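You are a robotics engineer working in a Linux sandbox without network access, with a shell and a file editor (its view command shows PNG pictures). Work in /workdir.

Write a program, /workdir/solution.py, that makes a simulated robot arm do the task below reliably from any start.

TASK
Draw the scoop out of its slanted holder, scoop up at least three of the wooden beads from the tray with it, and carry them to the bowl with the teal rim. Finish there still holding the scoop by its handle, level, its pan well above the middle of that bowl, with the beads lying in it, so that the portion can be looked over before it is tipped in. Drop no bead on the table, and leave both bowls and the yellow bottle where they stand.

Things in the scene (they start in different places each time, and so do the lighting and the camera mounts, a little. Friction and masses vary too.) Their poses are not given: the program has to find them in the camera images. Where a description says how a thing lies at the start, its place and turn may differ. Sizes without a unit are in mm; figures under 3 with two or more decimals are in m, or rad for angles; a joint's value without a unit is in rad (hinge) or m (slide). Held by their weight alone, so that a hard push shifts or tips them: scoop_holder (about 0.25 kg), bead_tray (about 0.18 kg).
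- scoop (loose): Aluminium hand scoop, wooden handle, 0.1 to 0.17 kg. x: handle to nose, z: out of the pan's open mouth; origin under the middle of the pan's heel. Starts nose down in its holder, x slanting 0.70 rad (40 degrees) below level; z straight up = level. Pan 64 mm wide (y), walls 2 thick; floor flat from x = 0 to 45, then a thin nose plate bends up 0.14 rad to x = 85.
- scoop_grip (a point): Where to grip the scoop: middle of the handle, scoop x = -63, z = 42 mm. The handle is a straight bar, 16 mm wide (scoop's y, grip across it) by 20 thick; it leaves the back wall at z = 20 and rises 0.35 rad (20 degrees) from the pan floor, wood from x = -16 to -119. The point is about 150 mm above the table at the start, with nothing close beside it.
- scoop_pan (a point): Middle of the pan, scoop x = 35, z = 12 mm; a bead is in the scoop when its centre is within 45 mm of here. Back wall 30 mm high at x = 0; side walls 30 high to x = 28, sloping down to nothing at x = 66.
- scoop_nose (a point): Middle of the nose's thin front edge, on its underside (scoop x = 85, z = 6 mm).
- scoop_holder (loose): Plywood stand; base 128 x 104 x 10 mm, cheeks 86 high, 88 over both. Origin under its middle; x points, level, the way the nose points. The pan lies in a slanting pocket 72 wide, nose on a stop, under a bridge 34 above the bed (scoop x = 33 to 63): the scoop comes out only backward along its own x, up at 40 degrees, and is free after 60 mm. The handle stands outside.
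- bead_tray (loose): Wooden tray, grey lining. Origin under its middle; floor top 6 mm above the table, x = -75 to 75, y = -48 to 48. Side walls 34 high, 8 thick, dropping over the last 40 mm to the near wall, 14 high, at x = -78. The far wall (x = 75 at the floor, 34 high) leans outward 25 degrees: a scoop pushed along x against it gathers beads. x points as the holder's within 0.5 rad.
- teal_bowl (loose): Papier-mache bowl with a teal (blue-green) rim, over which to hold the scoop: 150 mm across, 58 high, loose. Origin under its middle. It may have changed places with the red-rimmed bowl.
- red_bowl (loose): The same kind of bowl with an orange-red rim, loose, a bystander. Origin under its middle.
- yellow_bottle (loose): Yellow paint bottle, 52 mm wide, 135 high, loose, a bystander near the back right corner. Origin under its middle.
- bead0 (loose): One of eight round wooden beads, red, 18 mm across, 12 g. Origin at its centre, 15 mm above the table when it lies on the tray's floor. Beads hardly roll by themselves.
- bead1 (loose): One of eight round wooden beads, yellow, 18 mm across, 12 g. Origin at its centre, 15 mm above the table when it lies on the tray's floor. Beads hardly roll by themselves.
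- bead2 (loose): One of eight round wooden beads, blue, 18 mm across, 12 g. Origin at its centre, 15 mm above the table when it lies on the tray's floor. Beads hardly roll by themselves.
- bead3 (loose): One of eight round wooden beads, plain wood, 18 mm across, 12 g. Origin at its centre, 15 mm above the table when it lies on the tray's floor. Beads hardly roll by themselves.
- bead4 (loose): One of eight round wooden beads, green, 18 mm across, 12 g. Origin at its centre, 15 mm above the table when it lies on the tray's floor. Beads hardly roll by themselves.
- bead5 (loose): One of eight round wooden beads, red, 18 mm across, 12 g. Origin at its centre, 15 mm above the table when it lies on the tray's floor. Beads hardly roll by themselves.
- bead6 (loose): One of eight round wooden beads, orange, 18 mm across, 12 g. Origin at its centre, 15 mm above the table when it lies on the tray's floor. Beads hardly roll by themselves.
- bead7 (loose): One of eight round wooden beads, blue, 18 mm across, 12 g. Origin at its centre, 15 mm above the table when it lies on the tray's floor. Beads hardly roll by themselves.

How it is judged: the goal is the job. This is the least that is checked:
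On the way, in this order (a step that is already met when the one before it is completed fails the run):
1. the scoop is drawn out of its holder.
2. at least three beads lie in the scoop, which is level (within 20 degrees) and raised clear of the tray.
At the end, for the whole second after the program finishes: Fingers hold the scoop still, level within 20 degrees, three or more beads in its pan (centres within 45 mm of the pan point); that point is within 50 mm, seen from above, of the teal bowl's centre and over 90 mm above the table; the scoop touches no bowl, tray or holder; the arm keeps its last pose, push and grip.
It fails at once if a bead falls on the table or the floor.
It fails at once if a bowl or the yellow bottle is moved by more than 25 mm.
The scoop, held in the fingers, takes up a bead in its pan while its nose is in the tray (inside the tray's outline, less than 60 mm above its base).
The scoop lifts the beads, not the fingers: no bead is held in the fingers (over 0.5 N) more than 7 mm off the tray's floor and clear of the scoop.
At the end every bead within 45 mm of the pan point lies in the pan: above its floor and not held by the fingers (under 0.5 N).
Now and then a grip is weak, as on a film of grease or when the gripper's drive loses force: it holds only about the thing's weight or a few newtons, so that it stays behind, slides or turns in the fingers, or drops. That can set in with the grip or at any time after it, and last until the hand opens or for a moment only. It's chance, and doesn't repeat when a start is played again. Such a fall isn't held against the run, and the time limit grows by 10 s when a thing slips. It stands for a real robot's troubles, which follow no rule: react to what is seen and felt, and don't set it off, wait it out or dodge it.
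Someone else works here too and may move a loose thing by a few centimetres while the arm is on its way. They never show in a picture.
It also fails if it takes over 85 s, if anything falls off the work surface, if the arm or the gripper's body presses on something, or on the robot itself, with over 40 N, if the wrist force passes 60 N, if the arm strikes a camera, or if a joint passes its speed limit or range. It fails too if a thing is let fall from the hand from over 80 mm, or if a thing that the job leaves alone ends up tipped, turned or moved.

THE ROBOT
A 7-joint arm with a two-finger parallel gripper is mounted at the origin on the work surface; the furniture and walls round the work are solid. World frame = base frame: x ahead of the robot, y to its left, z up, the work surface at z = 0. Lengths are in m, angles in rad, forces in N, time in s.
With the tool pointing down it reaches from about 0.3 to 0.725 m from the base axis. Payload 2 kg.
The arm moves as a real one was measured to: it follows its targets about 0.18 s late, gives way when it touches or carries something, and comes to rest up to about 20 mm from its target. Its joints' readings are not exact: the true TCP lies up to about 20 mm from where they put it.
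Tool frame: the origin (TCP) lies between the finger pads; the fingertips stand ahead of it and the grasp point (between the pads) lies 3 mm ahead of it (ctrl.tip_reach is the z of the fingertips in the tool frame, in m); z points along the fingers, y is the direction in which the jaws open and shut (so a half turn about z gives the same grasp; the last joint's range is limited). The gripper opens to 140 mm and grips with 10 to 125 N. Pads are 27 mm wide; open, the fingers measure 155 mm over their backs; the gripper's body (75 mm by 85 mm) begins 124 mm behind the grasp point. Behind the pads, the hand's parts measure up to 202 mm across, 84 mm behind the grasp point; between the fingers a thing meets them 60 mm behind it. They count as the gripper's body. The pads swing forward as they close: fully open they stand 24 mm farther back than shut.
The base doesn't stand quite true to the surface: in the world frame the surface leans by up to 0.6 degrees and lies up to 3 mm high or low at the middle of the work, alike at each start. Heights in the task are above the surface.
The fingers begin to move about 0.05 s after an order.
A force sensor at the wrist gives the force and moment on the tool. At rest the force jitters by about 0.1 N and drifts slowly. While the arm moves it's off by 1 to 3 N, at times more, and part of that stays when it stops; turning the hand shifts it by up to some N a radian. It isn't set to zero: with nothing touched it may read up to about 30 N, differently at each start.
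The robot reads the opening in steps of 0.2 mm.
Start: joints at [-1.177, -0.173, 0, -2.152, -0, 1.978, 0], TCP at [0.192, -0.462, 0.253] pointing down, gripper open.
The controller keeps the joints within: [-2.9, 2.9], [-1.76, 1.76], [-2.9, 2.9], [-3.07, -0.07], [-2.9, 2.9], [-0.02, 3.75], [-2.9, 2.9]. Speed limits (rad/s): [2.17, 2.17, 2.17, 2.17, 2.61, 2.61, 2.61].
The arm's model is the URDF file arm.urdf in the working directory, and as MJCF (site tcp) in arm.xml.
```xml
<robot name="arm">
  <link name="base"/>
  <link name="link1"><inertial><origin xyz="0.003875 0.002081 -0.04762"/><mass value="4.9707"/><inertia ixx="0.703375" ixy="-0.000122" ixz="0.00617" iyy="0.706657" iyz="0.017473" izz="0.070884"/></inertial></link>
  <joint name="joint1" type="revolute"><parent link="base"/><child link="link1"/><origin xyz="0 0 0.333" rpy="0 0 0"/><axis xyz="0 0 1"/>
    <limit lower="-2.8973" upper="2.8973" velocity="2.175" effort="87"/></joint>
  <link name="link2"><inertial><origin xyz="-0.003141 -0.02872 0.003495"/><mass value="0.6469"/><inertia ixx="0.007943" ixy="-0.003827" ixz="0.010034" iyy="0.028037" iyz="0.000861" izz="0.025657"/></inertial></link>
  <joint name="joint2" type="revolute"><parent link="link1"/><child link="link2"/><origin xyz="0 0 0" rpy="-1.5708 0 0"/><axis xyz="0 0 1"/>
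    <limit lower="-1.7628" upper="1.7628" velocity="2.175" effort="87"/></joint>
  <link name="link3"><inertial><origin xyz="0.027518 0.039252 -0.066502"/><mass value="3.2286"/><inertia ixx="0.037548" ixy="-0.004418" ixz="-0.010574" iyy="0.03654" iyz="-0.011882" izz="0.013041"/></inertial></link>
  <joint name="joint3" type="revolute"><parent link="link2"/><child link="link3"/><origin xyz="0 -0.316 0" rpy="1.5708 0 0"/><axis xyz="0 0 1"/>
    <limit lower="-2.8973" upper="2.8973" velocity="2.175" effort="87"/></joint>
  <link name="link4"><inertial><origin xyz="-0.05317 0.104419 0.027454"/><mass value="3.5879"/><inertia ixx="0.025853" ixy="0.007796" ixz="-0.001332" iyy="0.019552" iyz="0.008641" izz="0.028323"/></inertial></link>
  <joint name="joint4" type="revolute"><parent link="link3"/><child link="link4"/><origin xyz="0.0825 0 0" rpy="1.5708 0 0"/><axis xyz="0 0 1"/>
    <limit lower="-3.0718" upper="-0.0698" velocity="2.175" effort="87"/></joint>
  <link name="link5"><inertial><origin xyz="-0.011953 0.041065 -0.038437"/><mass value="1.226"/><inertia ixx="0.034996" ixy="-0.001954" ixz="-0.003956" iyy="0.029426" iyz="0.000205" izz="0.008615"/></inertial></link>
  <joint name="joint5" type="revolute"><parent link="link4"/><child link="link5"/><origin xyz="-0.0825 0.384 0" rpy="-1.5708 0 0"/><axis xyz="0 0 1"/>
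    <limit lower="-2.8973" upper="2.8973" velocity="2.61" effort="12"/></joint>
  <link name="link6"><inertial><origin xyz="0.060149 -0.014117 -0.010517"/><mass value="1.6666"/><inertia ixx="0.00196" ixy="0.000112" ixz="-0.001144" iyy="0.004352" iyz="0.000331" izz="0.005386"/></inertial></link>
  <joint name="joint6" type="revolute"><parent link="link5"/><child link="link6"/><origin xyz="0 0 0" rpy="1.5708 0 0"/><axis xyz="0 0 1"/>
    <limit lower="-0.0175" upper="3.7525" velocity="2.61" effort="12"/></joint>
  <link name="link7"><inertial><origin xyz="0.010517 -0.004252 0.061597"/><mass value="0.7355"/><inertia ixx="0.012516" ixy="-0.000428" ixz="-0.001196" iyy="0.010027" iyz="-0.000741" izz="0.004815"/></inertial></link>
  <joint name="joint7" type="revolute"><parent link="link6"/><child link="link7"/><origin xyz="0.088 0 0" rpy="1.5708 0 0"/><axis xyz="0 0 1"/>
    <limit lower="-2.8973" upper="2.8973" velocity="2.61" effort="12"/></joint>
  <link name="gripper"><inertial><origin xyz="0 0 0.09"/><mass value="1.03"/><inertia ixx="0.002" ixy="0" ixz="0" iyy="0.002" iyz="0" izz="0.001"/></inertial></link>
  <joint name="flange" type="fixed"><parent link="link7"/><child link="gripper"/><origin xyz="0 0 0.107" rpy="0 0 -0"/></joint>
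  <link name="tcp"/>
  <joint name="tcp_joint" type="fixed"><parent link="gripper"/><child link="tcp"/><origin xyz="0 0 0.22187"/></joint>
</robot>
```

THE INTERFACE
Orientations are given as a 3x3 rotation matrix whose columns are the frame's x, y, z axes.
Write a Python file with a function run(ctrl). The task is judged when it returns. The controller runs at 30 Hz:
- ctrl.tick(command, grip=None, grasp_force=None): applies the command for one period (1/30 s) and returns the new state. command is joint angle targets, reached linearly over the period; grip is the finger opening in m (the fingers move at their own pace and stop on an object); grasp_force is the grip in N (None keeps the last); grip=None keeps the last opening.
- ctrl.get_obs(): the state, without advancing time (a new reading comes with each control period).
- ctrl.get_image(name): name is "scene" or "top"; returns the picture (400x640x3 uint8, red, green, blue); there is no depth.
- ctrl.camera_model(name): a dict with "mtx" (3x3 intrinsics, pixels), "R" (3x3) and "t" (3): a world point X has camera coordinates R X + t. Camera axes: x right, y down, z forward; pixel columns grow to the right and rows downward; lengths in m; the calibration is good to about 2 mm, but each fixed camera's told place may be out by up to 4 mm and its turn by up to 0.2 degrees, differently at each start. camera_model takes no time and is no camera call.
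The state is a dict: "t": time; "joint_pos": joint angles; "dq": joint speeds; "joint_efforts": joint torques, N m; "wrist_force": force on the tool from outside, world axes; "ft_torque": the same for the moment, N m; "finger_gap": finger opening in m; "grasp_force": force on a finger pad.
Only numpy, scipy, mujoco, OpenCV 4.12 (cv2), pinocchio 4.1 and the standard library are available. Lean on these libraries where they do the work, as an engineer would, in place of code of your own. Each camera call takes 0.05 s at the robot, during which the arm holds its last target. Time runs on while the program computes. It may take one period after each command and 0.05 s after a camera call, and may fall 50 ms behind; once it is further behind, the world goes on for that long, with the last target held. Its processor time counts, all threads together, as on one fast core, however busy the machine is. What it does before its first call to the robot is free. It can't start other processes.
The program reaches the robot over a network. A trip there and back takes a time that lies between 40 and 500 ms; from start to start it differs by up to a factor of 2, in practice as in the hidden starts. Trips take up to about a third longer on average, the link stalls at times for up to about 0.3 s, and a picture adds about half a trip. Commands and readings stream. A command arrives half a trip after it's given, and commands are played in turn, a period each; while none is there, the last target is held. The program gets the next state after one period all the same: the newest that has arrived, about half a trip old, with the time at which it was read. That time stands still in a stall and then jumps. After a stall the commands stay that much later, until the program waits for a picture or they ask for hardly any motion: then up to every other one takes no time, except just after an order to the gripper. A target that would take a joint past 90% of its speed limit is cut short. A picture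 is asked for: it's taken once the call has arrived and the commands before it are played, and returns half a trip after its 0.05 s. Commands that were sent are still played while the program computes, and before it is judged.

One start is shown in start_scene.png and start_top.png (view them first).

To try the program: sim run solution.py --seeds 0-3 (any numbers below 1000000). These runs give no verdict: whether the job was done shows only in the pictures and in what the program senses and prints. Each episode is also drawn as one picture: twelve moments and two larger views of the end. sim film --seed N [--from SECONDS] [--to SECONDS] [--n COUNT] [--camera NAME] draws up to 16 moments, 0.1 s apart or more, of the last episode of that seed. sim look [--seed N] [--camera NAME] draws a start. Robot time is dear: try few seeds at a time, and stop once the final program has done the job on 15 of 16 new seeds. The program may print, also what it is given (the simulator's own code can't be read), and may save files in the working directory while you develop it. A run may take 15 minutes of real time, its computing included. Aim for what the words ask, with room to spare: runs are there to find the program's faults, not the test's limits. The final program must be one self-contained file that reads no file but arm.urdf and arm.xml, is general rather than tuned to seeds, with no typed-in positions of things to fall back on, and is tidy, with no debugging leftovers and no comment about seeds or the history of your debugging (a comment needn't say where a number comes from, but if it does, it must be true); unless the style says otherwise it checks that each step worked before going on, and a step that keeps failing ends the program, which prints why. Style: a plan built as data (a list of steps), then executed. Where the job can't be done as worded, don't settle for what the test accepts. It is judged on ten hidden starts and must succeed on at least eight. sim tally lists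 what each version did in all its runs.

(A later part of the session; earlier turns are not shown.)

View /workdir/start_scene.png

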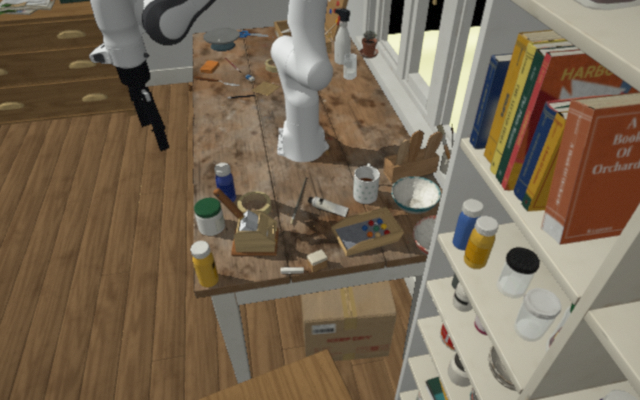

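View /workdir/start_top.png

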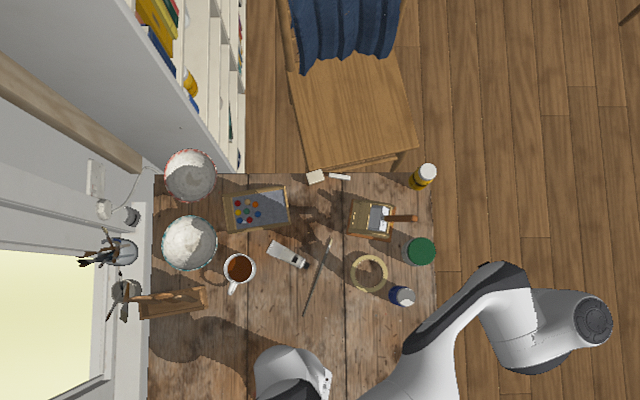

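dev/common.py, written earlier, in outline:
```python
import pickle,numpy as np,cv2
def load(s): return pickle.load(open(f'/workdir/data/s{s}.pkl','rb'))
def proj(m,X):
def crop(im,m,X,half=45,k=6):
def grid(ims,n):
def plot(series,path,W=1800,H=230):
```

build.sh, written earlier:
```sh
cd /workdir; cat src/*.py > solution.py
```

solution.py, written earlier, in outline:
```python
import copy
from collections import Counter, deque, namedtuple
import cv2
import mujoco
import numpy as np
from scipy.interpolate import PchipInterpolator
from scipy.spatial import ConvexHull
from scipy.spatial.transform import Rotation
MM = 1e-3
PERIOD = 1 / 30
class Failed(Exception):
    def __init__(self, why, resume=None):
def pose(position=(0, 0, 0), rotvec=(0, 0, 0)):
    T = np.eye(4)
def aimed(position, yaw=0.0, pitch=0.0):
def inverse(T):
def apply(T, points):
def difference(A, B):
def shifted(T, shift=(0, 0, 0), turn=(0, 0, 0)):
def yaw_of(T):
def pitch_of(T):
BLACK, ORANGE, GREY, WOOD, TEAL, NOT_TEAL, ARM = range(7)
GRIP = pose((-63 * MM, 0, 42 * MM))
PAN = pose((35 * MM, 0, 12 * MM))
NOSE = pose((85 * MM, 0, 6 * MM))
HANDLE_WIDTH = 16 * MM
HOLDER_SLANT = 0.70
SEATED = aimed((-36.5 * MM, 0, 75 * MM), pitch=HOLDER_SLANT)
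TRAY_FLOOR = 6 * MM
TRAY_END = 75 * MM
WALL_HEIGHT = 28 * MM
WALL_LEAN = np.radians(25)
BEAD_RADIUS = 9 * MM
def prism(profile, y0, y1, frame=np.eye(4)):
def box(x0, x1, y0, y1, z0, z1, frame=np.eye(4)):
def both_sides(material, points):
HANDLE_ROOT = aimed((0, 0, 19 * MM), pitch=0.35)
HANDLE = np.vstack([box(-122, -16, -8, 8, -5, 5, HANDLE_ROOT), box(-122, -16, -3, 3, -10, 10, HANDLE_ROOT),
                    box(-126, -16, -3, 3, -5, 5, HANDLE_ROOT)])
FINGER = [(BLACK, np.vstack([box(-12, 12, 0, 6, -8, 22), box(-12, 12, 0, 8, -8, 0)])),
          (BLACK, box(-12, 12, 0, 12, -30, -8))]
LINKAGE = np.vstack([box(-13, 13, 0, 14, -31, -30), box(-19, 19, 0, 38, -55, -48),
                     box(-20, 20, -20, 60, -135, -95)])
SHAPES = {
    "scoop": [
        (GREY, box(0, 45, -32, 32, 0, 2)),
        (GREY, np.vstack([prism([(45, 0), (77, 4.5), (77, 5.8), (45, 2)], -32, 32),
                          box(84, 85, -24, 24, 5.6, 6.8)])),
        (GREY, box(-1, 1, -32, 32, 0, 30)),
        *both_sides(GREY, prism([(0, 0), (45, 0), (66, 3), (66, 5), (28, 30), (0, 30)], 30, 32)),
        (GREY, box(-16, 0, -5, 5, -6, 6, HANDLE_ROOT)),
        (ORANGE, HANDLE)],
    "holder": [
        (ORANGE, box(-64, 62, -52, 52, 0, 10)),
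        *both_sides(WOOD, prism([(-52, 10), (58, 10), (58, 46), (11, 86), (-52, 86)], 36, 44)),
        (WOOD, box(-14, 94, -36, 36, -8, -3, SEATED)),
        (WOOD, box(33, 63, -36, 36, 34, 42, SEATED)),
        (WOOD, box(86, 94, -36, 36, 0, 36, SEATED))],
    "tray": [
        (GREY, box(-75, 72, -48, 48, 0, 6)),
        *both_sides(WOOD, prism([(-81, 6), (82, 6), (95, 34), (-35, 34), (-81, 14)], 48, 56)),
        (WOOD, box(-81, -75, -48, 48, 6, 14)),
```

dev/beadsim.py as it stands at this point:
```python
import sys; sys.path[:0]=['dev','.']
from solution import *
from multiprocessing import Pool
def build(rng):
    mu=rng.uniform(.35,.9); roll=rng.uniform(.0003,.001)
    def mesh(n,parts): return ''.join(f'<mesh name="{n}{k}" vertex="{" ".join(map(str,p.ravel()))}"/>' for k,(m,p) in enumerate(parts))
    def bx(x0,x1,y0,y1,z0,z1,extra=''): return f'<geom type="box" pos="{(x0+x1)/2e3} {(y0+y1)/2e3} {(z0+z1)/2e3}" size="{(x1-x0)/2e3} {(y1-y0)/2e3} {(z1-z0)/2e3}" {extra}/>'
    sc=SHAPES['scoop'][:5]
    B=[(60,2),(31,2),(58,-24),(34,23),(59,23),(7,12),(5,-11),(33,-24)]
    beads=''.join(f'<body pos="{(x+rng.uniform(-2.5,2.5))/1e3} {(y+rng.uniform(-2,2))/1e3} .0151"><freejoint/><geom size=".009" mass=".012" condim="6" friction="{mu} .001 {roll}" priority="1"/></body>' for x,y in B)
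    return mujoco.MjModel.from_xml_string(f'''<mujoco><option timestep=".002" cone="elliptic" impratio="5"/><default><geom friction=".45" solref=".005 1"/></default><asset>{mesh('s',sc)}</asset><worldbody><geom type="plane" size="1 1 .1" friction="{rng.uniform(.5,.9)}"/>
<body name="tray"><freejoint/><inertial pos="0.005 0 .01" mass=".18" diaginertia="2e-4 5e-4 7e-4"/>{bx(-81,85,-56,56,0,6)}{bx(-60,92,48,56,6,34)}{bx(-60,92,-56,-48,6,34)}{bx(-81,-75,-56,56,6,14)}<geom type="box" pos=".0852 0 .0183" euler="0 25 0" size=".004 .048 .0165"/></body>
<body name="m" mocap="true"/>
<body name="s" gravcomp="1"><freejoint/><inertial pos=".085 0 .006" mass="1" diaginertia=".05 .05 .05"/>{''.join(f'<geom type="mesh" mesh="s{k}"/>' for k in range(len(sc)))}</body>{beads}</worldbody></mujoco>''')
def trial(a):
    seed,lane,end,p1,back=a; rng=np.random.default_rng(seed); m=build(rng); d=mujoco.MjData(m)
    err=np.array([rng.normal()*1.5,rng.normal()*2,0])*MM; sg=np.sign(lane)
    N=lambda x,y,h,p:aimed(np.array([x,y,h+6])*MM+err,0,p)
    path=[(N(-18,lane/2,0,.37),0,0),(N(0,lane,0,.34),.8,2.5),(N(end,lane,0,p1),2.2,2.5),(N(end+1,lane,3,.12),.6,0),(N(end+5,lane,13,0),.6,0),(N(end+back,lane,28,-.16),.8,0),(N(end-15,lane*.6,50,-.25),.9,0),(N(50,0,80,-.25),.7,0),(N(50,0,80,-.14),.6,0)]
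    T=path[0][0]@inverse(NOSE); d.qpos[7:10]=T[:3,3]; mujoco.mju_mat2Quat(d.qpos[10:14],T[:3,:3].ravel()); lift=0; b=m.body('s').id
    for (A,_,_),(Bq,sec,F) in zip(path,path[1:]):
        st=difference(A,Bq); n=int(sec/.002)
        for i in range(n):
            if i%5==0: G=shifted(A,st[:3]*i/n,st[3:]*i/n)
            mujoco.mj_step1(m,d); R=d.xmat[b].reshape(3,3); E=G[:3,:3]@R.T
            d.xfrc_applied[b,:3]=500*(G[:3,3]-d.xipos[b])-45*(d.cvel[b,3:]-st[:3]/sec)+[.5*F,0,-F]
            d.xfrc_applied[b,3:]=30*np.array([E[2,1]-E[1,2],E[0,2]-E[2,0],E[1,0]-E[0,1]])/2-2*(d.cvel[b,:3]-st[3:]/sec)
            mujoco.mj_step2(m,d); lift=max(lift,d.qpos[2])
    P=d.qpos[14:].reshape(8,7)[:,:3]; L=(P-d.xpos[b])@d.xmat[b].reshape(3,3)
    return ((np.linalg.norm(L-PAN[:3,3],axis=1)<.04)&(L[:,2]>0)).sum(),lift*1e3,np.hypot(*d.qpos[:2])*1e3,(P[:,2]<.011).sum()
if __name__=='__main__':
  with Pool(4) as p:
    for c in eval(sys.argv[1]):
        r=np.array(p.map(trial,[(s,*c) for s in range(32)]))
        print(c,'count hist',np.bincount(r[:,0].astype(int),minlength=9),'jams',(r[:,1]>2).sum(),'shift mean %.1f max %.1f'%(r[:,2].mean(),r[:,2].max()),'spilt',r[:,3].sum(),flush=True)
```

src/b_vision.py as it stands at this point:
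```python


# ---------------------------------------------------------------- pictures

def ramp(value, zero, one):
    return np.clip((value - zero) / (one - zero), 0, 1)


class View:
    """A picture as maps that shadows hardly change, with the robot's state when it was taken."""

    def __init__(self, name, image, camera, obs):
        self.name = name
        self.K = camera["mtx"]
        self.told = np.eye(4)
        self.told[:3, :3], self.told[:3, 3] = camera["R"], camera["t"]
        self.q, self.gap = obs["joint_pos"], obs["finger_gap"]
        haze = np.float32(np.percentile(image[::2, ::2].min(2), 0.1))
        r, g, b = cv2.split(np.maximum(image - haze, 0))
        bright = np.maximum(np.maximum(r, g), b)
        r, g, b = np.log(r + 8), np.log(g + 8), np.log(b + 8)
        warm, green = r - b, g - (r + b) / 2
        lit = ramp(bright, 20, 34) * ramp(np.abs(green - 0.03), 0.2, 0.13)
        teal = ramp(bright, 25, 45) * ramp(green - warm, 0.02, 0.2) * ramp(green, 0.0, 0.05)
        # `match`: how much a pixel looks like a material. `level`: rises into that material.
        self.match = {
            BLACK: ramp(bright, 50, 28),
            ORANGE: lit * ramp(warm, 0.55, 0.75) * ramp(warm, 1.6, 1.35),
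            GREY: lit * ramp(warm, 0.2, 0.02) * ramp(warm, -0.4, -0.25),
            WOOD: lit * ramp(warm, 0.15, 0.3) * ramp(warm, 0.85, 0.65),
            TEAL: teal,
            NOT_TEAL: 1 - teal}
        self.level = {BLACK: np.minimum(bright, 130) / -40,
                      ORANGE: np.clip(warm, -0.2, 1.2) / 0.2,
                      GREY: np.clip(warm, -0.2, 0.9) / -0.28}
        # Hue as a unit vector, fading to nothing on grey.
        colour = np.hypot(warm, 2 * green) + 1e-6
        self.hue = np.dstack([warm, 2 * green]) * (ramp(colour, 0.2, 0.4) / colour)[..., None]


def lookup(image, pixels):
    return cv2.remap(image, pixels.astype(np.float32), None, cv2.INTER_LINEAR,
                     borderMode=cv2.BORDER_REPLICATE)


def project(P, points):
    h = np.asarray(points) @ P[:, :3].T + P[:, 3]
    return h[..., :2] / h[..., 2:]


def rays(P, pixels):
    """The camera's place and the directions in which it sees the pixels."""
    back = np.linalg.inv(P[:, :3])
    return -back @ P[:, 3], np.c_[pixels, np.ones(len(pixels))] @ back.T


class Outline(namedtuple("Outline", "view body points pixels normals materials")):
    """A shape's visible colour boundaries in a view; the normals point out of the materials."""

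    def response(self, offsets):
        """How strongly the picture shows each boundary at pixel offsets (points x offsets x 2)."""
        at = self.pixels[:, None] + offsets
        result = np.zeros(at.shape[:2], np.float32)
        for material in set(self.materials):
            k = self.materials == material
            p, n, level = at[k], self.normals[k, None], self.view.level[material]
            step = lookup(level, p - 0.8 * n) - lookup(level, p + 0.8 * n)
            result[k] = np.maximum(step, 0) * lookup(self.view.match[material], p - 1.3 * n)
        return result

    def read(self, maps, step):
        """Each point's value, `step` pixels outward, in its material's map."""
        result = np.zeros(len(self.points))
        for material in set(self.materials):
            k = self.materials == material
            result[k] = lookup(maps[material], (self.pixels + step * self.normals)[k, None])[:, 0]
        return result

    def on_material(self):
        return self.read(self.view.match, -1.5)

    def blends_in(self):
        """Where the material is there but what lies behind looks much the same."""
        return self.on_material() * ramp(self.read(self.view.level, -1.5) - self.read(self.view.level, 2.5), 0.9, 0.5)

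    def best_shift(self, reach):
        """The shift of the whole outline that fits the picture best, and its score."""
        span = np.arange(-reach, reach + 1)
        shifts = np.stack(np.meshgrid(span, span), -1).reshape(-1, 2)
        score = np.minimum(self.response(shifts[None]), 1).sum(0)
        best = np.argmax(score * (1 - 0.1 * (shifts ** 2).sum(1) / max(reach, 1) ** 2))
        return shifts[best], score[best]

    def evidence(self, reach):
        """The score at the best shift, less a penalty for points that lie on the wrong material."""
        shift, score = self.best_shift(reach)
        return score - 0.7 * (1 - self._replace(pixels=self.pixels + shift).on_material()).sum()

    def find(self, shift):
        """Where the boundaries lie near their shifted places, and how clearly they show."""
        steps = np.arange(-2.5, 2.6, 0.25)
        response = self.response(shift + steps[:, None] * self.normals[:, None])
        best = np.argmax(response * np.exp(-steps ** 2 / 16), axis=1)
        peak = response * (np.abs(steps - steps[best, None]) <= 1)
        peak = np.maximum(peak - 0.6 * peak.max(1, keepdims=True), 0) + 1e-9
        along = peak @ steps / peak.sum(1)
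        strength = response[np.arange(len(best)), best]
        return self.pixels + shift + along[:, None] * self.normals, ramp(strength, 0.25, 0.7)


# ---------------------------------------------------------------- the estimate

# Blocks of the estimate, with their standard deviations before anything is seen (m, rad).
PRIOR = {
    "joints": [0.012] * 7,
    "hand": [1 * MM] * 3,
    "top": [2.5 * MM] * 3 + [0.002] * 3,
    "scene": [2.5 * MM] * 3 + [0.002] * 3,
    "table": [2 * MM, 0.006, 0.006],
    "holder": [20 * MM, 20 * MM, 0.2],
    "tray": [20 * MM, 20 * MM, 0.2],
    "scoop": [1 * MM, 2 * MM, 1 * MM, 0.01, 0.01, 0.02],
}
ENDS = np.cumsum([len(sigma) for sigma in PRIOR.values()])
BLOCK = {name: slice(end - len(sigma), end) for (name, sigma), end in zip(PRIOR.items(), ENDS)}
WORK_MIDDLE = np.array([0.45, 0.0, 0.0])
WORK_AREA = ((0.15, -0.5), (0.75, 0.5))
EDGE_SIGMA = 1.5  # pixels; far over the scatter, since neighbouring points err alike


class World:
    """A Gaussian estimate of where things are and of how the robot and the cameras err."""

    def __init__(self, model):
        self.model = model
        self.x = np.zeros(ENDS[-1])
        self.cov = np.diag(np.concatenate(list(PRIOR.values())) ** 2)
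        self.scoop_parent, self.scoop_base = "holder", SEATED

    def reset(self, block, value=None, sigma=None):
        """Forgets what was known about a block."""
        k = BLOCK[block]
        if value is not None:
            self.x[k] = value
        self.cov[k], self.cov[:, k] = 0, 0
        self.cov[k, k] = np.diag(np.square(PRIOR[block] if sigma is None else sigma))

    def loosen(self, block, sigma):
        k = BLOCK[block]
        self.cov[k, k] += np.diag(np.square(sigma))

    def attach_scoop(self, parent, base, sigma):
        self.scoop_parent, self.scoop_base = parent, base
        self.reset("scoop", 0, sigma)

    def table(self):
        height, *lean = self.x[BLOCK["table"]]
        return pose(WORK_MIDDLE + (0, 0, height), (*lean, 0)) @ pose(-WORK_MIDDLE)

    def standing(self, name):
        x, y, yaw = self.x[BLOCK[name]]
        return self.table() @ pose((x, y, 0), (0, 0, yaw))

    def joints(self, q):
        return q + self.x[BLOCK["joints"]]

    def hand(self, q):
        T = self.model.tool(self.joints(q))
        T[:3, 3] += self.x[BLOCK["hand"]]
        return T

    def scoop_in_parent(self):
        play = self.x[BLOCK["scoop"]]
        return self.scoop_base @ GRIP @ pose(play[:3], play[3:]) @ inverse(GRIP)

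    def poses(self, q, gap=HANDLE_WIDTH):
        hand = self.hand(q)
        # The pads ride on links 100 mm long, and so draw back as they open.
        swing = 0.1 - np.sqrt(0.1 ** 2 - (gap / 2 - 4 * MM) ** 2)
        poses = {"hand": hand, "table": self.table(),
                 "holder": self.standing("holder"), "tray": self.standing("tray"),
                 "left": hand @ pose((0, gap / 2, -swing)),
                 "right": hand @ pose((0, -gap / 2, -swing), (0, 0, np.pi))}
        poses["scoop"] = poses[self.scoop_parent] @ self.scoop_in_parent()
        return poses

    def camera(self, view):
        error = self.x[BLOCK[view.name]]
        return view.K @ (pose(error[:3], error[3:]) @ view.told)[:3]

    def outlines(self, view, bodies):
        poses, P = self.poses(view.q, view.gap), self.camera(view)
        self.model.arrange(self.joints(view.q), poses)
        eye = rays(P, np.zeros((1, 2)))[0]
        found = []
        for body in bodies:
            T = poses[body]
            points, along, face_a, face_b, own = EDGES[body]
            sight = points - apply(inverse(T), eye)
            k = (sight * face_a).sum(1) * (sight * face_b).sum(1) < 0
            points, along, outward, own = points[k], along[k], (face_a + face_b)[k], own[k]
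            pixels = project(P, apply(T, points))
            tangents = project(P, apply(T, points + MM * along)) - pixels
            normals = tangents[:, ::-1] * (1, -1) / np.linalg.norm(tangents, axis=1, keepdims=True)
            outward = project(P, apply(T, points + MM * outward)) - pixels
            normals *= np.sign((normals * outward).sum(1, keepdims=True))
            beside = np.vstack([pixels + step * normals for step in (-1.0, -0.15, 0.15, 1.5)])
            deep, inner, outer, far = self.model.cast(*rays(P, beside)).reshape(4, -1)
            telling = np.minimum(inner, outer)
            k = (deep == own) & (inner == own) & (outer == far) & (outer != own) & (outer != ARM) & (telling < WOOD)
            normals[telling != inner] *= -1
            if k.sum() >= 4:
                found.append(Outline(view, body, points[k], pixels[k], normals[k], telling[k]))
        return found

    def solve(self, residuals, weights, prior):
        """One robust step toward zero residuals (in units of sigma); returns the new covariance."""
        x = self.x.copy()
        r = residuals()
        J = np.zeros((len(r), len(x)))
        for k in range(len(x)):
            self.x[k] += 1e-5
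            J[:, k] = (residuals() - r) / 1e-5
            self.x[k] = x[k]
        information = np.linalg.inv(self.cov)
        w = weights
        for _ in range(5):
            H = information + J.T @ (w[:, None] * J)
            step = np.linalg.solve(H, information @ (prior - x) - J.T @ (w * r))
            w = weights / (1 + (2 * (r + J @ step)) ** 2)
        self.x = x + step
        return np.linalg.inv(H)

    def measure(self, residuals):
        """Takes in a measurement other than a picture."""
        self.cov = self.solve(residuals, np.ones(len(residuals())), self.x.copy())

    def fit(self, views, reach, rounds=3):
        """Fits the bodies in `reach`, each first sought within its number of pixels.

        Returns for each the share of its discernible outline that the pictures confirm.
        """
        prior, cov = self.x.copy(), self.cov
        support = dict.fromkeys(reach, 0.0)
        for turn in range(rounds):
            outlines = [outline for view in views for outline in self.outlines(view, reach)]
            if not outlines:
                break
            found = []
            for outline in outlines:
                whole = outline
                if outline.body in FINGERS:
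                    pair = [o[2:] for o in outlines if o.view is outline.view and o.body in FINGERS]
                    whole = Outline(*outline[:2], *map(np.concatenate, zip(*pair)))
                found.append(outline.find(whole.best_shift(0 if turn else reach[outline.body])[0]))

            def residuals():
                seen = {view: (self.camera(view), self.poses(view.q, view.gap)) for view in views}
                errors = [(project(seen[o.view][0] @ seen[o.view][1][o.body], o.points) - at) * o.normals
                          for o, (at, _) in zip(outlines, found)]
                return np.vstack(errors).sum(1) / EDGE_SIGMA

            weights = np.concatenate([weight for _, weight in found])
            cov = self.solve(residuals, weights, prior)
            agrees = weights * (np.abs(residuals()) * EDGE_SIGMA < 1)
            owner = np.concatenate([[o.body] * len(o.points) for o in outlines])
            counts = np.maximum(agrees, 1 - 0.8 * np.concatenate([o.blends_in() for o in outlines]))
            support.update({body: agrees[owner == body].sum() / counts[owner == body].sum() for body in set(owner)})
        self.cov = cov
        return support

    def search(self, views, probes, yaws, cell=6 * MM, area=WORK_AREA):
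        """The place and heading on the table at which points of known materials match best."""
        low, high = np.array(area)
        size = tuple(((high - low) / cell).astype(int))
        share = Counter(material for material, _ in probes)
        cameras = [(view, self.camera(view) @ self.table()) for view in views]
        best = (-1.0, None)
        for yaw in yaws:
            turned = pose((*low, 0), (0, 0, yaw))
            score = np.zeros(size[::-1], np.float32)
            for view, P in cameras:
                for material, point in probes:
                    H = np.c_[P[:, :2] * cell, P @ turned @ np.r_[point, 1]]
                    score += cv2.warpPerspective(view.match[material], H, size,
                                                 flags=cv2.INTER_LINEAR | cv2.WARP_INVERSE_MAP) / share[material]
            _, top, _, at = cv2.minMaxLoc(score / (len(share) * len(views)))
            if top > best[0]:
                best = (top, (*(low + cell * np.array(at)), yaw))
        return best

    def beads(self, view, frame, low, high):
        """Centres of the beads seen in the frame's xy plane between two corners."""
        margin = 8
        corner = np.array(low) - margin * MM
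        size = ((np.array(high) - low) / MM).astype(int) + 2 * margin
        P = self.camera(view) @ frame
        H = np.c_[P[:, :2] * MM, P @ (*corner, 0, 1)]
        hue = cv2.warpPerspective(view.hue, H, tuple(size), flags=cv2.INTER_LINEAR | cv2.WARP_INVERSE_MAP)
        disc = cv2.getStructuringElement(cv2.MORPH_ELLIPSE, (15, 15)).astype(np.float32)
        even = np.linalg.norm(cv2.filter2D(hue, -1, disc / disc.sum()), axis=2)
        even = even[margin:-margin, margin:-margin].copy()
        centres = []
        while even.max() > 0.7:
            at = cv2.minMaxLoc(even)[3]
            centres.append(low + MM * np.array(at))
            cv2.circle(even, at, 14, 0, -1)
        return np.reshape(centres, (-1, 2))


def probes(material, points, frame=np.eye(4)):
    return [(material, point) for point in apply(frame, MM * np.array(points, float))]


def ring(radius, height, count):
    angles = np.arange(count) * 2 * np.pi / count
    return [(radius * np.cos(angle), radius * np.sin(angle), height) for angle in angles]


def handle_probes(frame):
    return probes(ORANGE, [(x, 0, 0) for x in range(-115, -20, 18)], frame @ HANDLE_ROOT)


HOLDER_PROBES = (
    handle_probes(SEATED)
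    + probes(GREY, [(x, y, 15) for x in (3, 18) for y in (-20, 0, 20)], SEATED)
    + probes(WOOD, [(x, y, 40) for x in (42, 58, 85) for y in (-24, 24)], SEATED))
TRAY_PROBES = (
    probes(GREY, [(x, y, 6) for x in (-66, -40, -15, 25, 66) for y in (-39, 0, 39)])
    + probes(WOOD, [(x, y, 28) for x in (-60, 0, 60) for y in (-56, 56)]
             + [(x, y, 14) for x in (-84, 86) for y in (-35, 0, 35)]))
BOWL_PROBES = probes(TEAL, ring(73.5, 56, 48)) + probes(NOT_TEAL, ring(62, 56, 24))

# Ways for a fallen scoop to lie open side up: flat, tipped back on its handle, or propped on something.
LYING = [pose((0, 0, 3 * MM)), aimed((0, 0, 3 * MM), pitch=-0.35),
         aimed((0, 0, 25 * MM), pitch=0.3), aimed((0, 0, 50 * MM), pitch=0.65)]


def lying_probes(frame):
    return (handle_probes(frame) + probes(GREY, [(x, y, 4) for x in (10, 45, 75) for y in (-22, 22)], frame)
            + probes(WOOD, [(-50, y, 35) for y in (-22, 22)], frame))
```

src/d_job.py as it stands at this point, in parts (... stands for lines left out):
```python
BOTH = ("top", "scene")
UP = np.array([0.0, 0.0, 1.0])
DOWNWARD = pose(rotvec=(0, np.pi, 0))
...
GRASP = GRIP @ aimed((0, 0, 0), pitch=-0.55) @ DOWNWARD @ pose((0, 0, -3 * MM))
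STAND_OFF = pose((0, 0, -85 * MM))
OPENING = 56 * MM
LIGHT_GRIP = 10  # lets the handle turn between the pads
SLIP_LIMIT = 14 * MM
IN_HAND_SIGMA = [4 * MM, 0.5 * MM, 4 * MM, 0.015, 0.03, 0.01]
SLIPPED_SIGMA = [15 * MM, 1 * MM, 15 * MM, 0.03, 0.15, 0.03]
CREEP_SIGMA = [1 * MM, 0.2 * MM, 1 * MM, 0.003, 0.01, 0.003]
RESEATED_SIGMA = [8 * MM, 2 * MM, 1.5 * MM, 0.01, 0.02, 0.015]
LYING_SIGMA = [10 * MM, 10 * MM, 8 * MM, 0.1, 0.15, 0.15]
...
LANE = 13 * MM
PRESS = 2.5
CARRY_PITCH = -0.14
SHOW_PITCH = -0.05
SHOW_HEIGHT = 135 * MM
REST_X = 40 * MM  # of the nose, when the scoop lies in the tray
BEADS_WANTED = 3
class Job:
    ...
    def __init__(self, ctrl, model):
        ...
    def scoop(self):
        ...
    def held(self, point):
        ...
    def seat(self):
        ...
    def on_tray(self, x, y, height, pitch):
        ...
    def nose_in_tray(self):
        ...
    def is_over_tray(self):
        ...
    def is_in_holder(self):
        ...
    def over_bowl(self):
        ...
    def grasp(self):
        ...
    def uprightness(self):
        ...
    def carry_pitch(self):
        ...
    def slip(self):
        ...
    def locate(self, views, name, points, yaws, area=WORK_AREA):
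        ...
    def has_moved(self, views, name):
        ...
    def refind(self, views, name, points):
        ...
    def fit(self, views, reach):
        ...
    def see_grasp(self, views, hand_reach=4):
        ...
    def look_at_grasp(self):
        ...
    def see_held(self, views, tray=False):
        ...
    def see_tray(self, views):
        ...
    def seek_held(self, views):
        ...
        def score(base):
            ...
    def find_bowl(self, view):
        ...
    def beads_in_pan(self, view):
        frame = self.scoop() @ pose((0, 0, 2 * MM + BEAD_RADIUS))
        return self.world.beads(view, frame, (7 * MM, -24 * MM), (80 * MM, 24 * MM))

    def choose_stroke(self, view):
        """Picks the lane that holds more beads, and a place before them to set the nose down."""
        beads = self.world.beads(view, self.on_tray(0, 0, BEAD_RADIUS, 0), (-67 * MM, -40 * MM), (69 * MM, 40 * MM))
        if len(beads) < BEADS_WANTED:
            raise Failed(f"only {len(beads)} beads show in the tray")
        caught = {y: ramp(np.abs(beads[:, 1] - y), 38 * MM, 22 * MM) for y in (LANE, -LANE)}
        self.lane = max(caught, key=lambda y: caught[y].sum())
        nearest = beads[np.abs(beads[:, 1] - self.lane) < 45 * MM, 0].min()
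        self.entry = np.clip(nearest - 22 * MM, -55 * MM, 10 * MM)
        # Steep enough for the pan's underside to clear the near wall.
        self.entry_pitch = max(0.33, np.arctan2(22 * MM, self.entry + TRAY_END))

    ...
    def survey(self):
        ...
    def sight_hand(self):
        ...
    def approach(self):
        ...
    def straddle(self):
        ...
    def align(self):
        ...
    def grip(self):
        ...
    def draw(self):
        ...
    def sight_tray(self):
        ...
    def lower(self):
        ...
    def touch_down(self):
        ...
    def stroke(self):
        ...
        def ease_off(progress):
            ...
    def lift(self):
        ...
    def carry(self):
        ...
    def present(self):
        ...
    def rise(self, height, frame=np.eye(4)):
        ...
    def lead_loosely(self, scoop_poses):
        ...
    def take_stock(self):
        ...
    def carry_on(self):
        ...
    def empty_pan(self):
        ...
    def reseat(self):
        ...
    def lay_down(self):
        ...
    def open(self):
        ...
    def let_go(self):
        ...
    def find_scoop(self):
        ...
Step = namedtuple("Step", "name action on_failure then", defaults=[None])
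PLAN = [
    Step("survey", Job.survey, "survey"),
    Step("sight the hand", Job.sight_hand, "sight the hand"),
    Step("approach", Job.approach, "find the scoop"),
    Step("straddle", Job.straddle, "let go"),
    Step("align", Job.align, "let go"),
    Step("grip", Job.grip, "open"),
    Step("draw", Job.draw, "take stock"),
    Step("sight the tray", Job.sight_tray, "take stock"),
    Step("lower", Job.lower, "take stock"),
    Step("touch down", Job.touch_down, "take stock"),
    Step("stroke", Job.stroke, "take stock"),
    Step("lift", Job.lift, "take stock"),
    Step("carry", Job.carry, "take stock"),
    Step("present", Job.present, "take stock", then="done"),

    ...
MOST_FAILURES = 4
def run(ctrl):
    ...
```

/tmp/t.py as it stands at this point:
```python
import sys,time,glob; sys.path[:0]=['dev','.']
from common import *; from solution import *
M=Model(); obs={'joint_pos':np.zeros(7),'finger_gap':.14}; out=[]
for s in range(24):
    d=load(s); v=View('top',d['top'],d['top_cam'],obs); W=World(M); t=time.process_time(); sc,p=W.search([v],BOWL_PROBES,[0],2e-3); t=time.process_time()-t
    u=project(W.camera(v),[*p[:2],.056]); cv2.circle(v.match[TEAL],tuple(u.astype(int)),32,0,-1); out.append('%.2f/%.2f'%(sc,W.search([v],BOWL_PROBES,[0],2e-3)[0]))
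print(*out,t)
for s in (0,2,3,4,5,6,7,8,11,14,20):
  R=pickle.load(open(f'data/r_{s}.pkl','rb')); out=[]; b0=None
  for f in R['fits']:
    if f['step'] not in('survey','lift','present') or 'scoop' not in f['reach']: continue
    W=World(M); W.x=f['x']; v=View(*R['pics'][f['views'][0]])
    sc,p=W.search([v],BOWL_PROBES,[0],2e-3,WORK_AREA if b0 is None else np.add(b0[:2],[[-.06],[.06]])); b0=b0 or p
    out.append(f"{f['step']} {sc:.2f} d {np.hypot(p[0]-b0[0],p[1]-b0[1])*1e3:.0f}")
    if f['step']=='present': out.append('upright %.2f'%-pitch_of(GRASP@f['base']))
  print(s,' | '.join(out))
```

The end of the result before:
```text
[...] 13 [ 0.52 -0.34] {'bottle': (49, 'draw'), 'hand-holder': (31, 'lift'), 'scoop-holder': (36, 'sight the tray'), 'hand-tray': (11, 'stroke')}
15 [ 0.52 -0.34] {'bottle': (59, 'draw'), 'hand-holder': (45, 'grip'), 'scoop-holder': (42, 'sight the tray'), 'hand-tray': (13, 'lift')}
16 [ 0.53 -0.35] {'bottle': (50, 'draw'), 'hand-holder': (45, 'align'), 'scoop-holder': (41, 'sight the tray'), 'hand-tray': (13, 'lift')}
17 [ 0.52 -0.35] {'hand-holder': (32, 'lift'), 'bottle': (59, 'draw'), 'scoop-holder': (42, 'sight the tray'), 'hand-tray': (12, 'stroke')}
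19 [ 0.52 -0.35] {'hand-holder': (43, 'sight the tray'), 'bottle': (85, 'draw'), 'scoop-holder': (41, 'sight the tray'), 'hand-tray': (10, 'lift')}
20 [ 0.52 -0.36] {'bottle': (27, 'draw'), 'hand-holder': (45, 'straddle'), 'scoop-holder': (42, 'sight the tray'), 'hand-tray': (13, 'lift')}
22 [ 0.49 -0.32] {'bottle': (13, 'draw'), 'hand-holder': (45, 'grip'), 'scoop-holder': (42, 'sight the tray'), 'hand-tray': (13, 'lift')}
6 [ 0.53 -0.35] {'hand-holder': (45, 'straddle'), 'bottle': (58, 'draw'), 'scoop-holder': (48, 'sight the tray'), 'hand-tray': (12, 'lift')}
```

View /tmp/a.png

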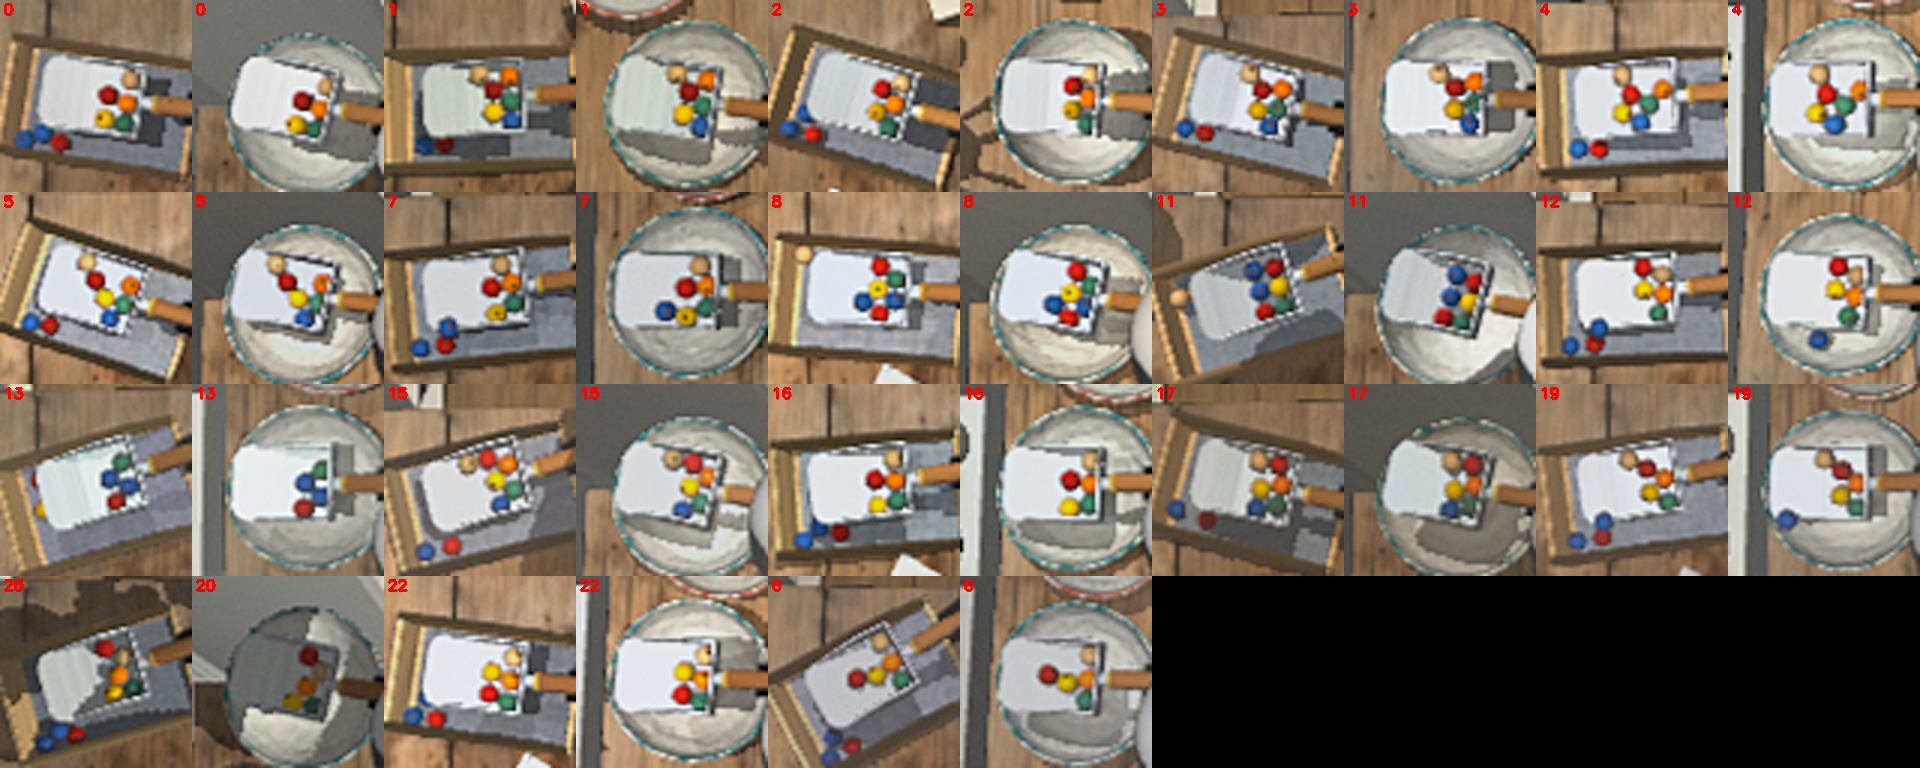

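```bash
cd /workdir; export OPENBLAS_NUM_THREADS=1; python - <<'E'
s=open('dev/beadsim.py').read()
s=s.replace("seed,lane,end,p1,back=a","seed,lane,end,p1,back,roll,tip=a")
s=s.replace("sc=SHAPES['scoop'][:5]","sc=SHAPES['scoop'][:5]; sc[1]=(0,prism([(45,0),(85,5.6),(85,6.8),(45,2)],-32,32))")
s=s.replace("(N(end-15,lane*.6,50,-.25),.9,0),(N(50,0,80,-.25),.7,0),(N(50,0,80,-.14),.6,0)]","(N(63,lane*.7,50,-.22)@pose(rotvec=(-sg*roll*.6,0,0)),.6,0),(N(55,lane*.3,68,tip)@pose(rotvec=(-sg*roll,0,0)),.6,0),(N(55,0,85,-.14),.9,0),(N(55,0,85,-.14),.5,0)]")
s=s.replace("(P[:,2]<.011).sum()","(P[:,2]<.011).sum(),((L[:,2]>0)&((L[:,0]>.06)|(abs(L[:,1])>.025))).sum()").replace("'spilt',r[:,3].sum()","'spilt',r[:,3].sum(),'perched',r[:,4].sum()").replace("range(32)","range(80)")
open('dev/beadsim.py','w').write(s)
def rep(s,a,b):
    assert s.count(a)==1,(s.count(a),a); return s.replace(a,b)
p='src/b_vision.py'; s=open(p).read()
a=s.index("    def beads("); b=s.index("        centres = []")
s=s[:a]+'''    def beads(self, views, frame, low, high):
        """Centres of the beads that all the views show in the frame's xy plane, between two corners."""
        margin = 8
        corner = np.array(low) - margin * MM
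        size = np.round((np.array(high) - low) / MM).astype(int) + 2 * margin
        disc = cv2.getStructuringElement(cv2.MORPH_ELLIPSE, (15, 15)).astype(np.float32)
        hues = []
        for view in views:
            P = self.camera(view) @ frame
            H = np.c_[P[:, :2] * MM, P @ (*corner, 0, 1)]
            hue = cv2.warpPerspective(view.hue, H, tuple(size), flags=PLANE_WARP)
            hues.append(cv2.filter2D(hue, -1, disc / disc.sum())[margin:-margin, margin:-margin])
        # Near 1 only where a whole disc has one hue, the same in every view.
        even = np.linalg.norm([*hues, np.mean(hues, axis=0)], axis=3).min(0)
'''+s[b:]
s=rep(s,"""H, size,
                                                 flags=cv2.INTER_LINEAR | cv2.WARP_INVERSE_MAP) / share""","H, size, flags=PLANE_WARP) / share")
s=rep(s,"EDGE_SIGMA = 1.5","PLANE_WARP = cv2.INTER_LINEAR | cv2.WARP_INVERSE_MAP\nEDGE_SIGMA = 1.5")
open(p,'w').write(s)
p='src/d_job.py'; s=open(p).read()
s=rep(s,"self.world.beads(view, frame, (7 * MM, -24 * MM), (80 * MM, 24 * MM))",'''self.world.beads([view], frame, (7 * MM, -24 * MM), (62 * MM, 24 * MM))

    def bead_on_nose(self, views):
        """Whether a bead lies beyond the side walls' reach; two views tell it from one in the tray."""
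        frame = self.scoop() @ pose((0, 0, 5 * MM + BEAD_RADIUS))
        beads = self.world.beads(views, frame, (45 * MM, -33 * MM), (83 * MM, 33 * MM))
        return ((beads[:, 0] > 62 * MM) | (np.abs(beads[:, 1]) > 27 * MM)).any()''')
s=rep(s,"self.world.beads(view, self.on_tray","self.world.beads([view], self.on_tray")
open(p,'w').write(s)
E
sh dev/build.sh; cat > /tmp/t.py <<'E'
import sys,time,glob; sys.path[:0]=['dev','.']
from common import *; from solution import *
M=Model()
class C:
    def get_obs(s): return s.o
for s in (0,1,2,3,4,5,6,7,8,11,12,13,14,15,16,17,19,20,22):
  R=pickle.load(open(f'data/r_{s}.pkl','rb'))
  f=[f for f in R['fits'] if f['step']=='lift'][-1]
  V=[View(*R['pics'][k]) for k in f['views']]; c=C(); c.o=R['pics'][f['views'][-1]][3]; J=Job(c,M); W=J.world; W.x=f['x']; W.scoop_parent,W.scoop_base=f['parent'],f['base']
  print(s,len(J.beads_in_pan(V[0])),J.bead_on_nose(V),np.round(W.beads(V,J.scoop()@pose((0,0,.014)),(.045,-.033),(.083,.033))*1e3).tolist())
E
python /tmp/t.py; time python dev/beadsim.py "[(-13,75,.24,6,0,-.27),(-13,75,.24,6,.2,-.27),(-13,75,.24,6,.3,-.27),(-13,75,.24,6,.4,-.27),(-15,75,.24,6,.3,-.27),(-13,75,.24,6,.3,-.38)]"
```

```text
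0 5 False []
1 6 False []
2 5 False []
3 6 False []
4 6 False [[45.0, 12.0]]
5 6 False [[52.0, -19.0]]
6 5 True [[45.0, -2.0], [82.0, -33.0]]
7 5 True [[68.0, 30.0]]
8 6 False []
11 6 True [[82.0, -33.0]]
12 5 True [[68.0, 32.0]]
13 4 True [[82.0, -33.0]]
14 5 False []
15 6 False []
16 5 False []
17 6 False []
19 5 True [[68.0, 32.0]]
20 5 False []
22 5 False []
(-13, 75, 0.24, 6, 0, -0.27) count hist [ 0  0  0  0  3 38 39  0  0] jams 0 shift mean 0.6 max 2.4 spilt 0.0 perched 25.0
(-13, 75, 0.24, 6, 0.2, -0.27) count hist [ 0  0  0  0  1 37 42  0  0] jams 0 shift mean 0.6 max 2.4 spilt 2.0 perched 13.0
(-13, 75, 0.24, 6, 0.3, -0.27) count hist [ 0  0  0  0  1 38 41  0  0] jams 0 shift mean 0.6 max 2.4 spilt 3.0 perched 7.0
(-13, 75, 0.24, 6, 0.4, -0.27) count hist [ 0  0  0  1  0 40 39  0  0] jams 0 shift mean 0.6 max 2.4 spilt 3.0 perched 6.0
(-15, 75, 0.24, 6, 0.3, -0.27) count hist [ 0  0  0  0  3 46 31  0  0] jams 0 shift mean 0.9 max 3.8 spilt 0.0 perched 8.0
(-13, 75, 0.24, 6, 0.3, -0.38) count hist [ 0  0  0  0  1 38 41  0  0] jams 0 shift mean 0.6 max 2.4 spilt 2.0 perched 5.0

real	1m46.988s
user	6m38.064s
sys	0m0.271s
```

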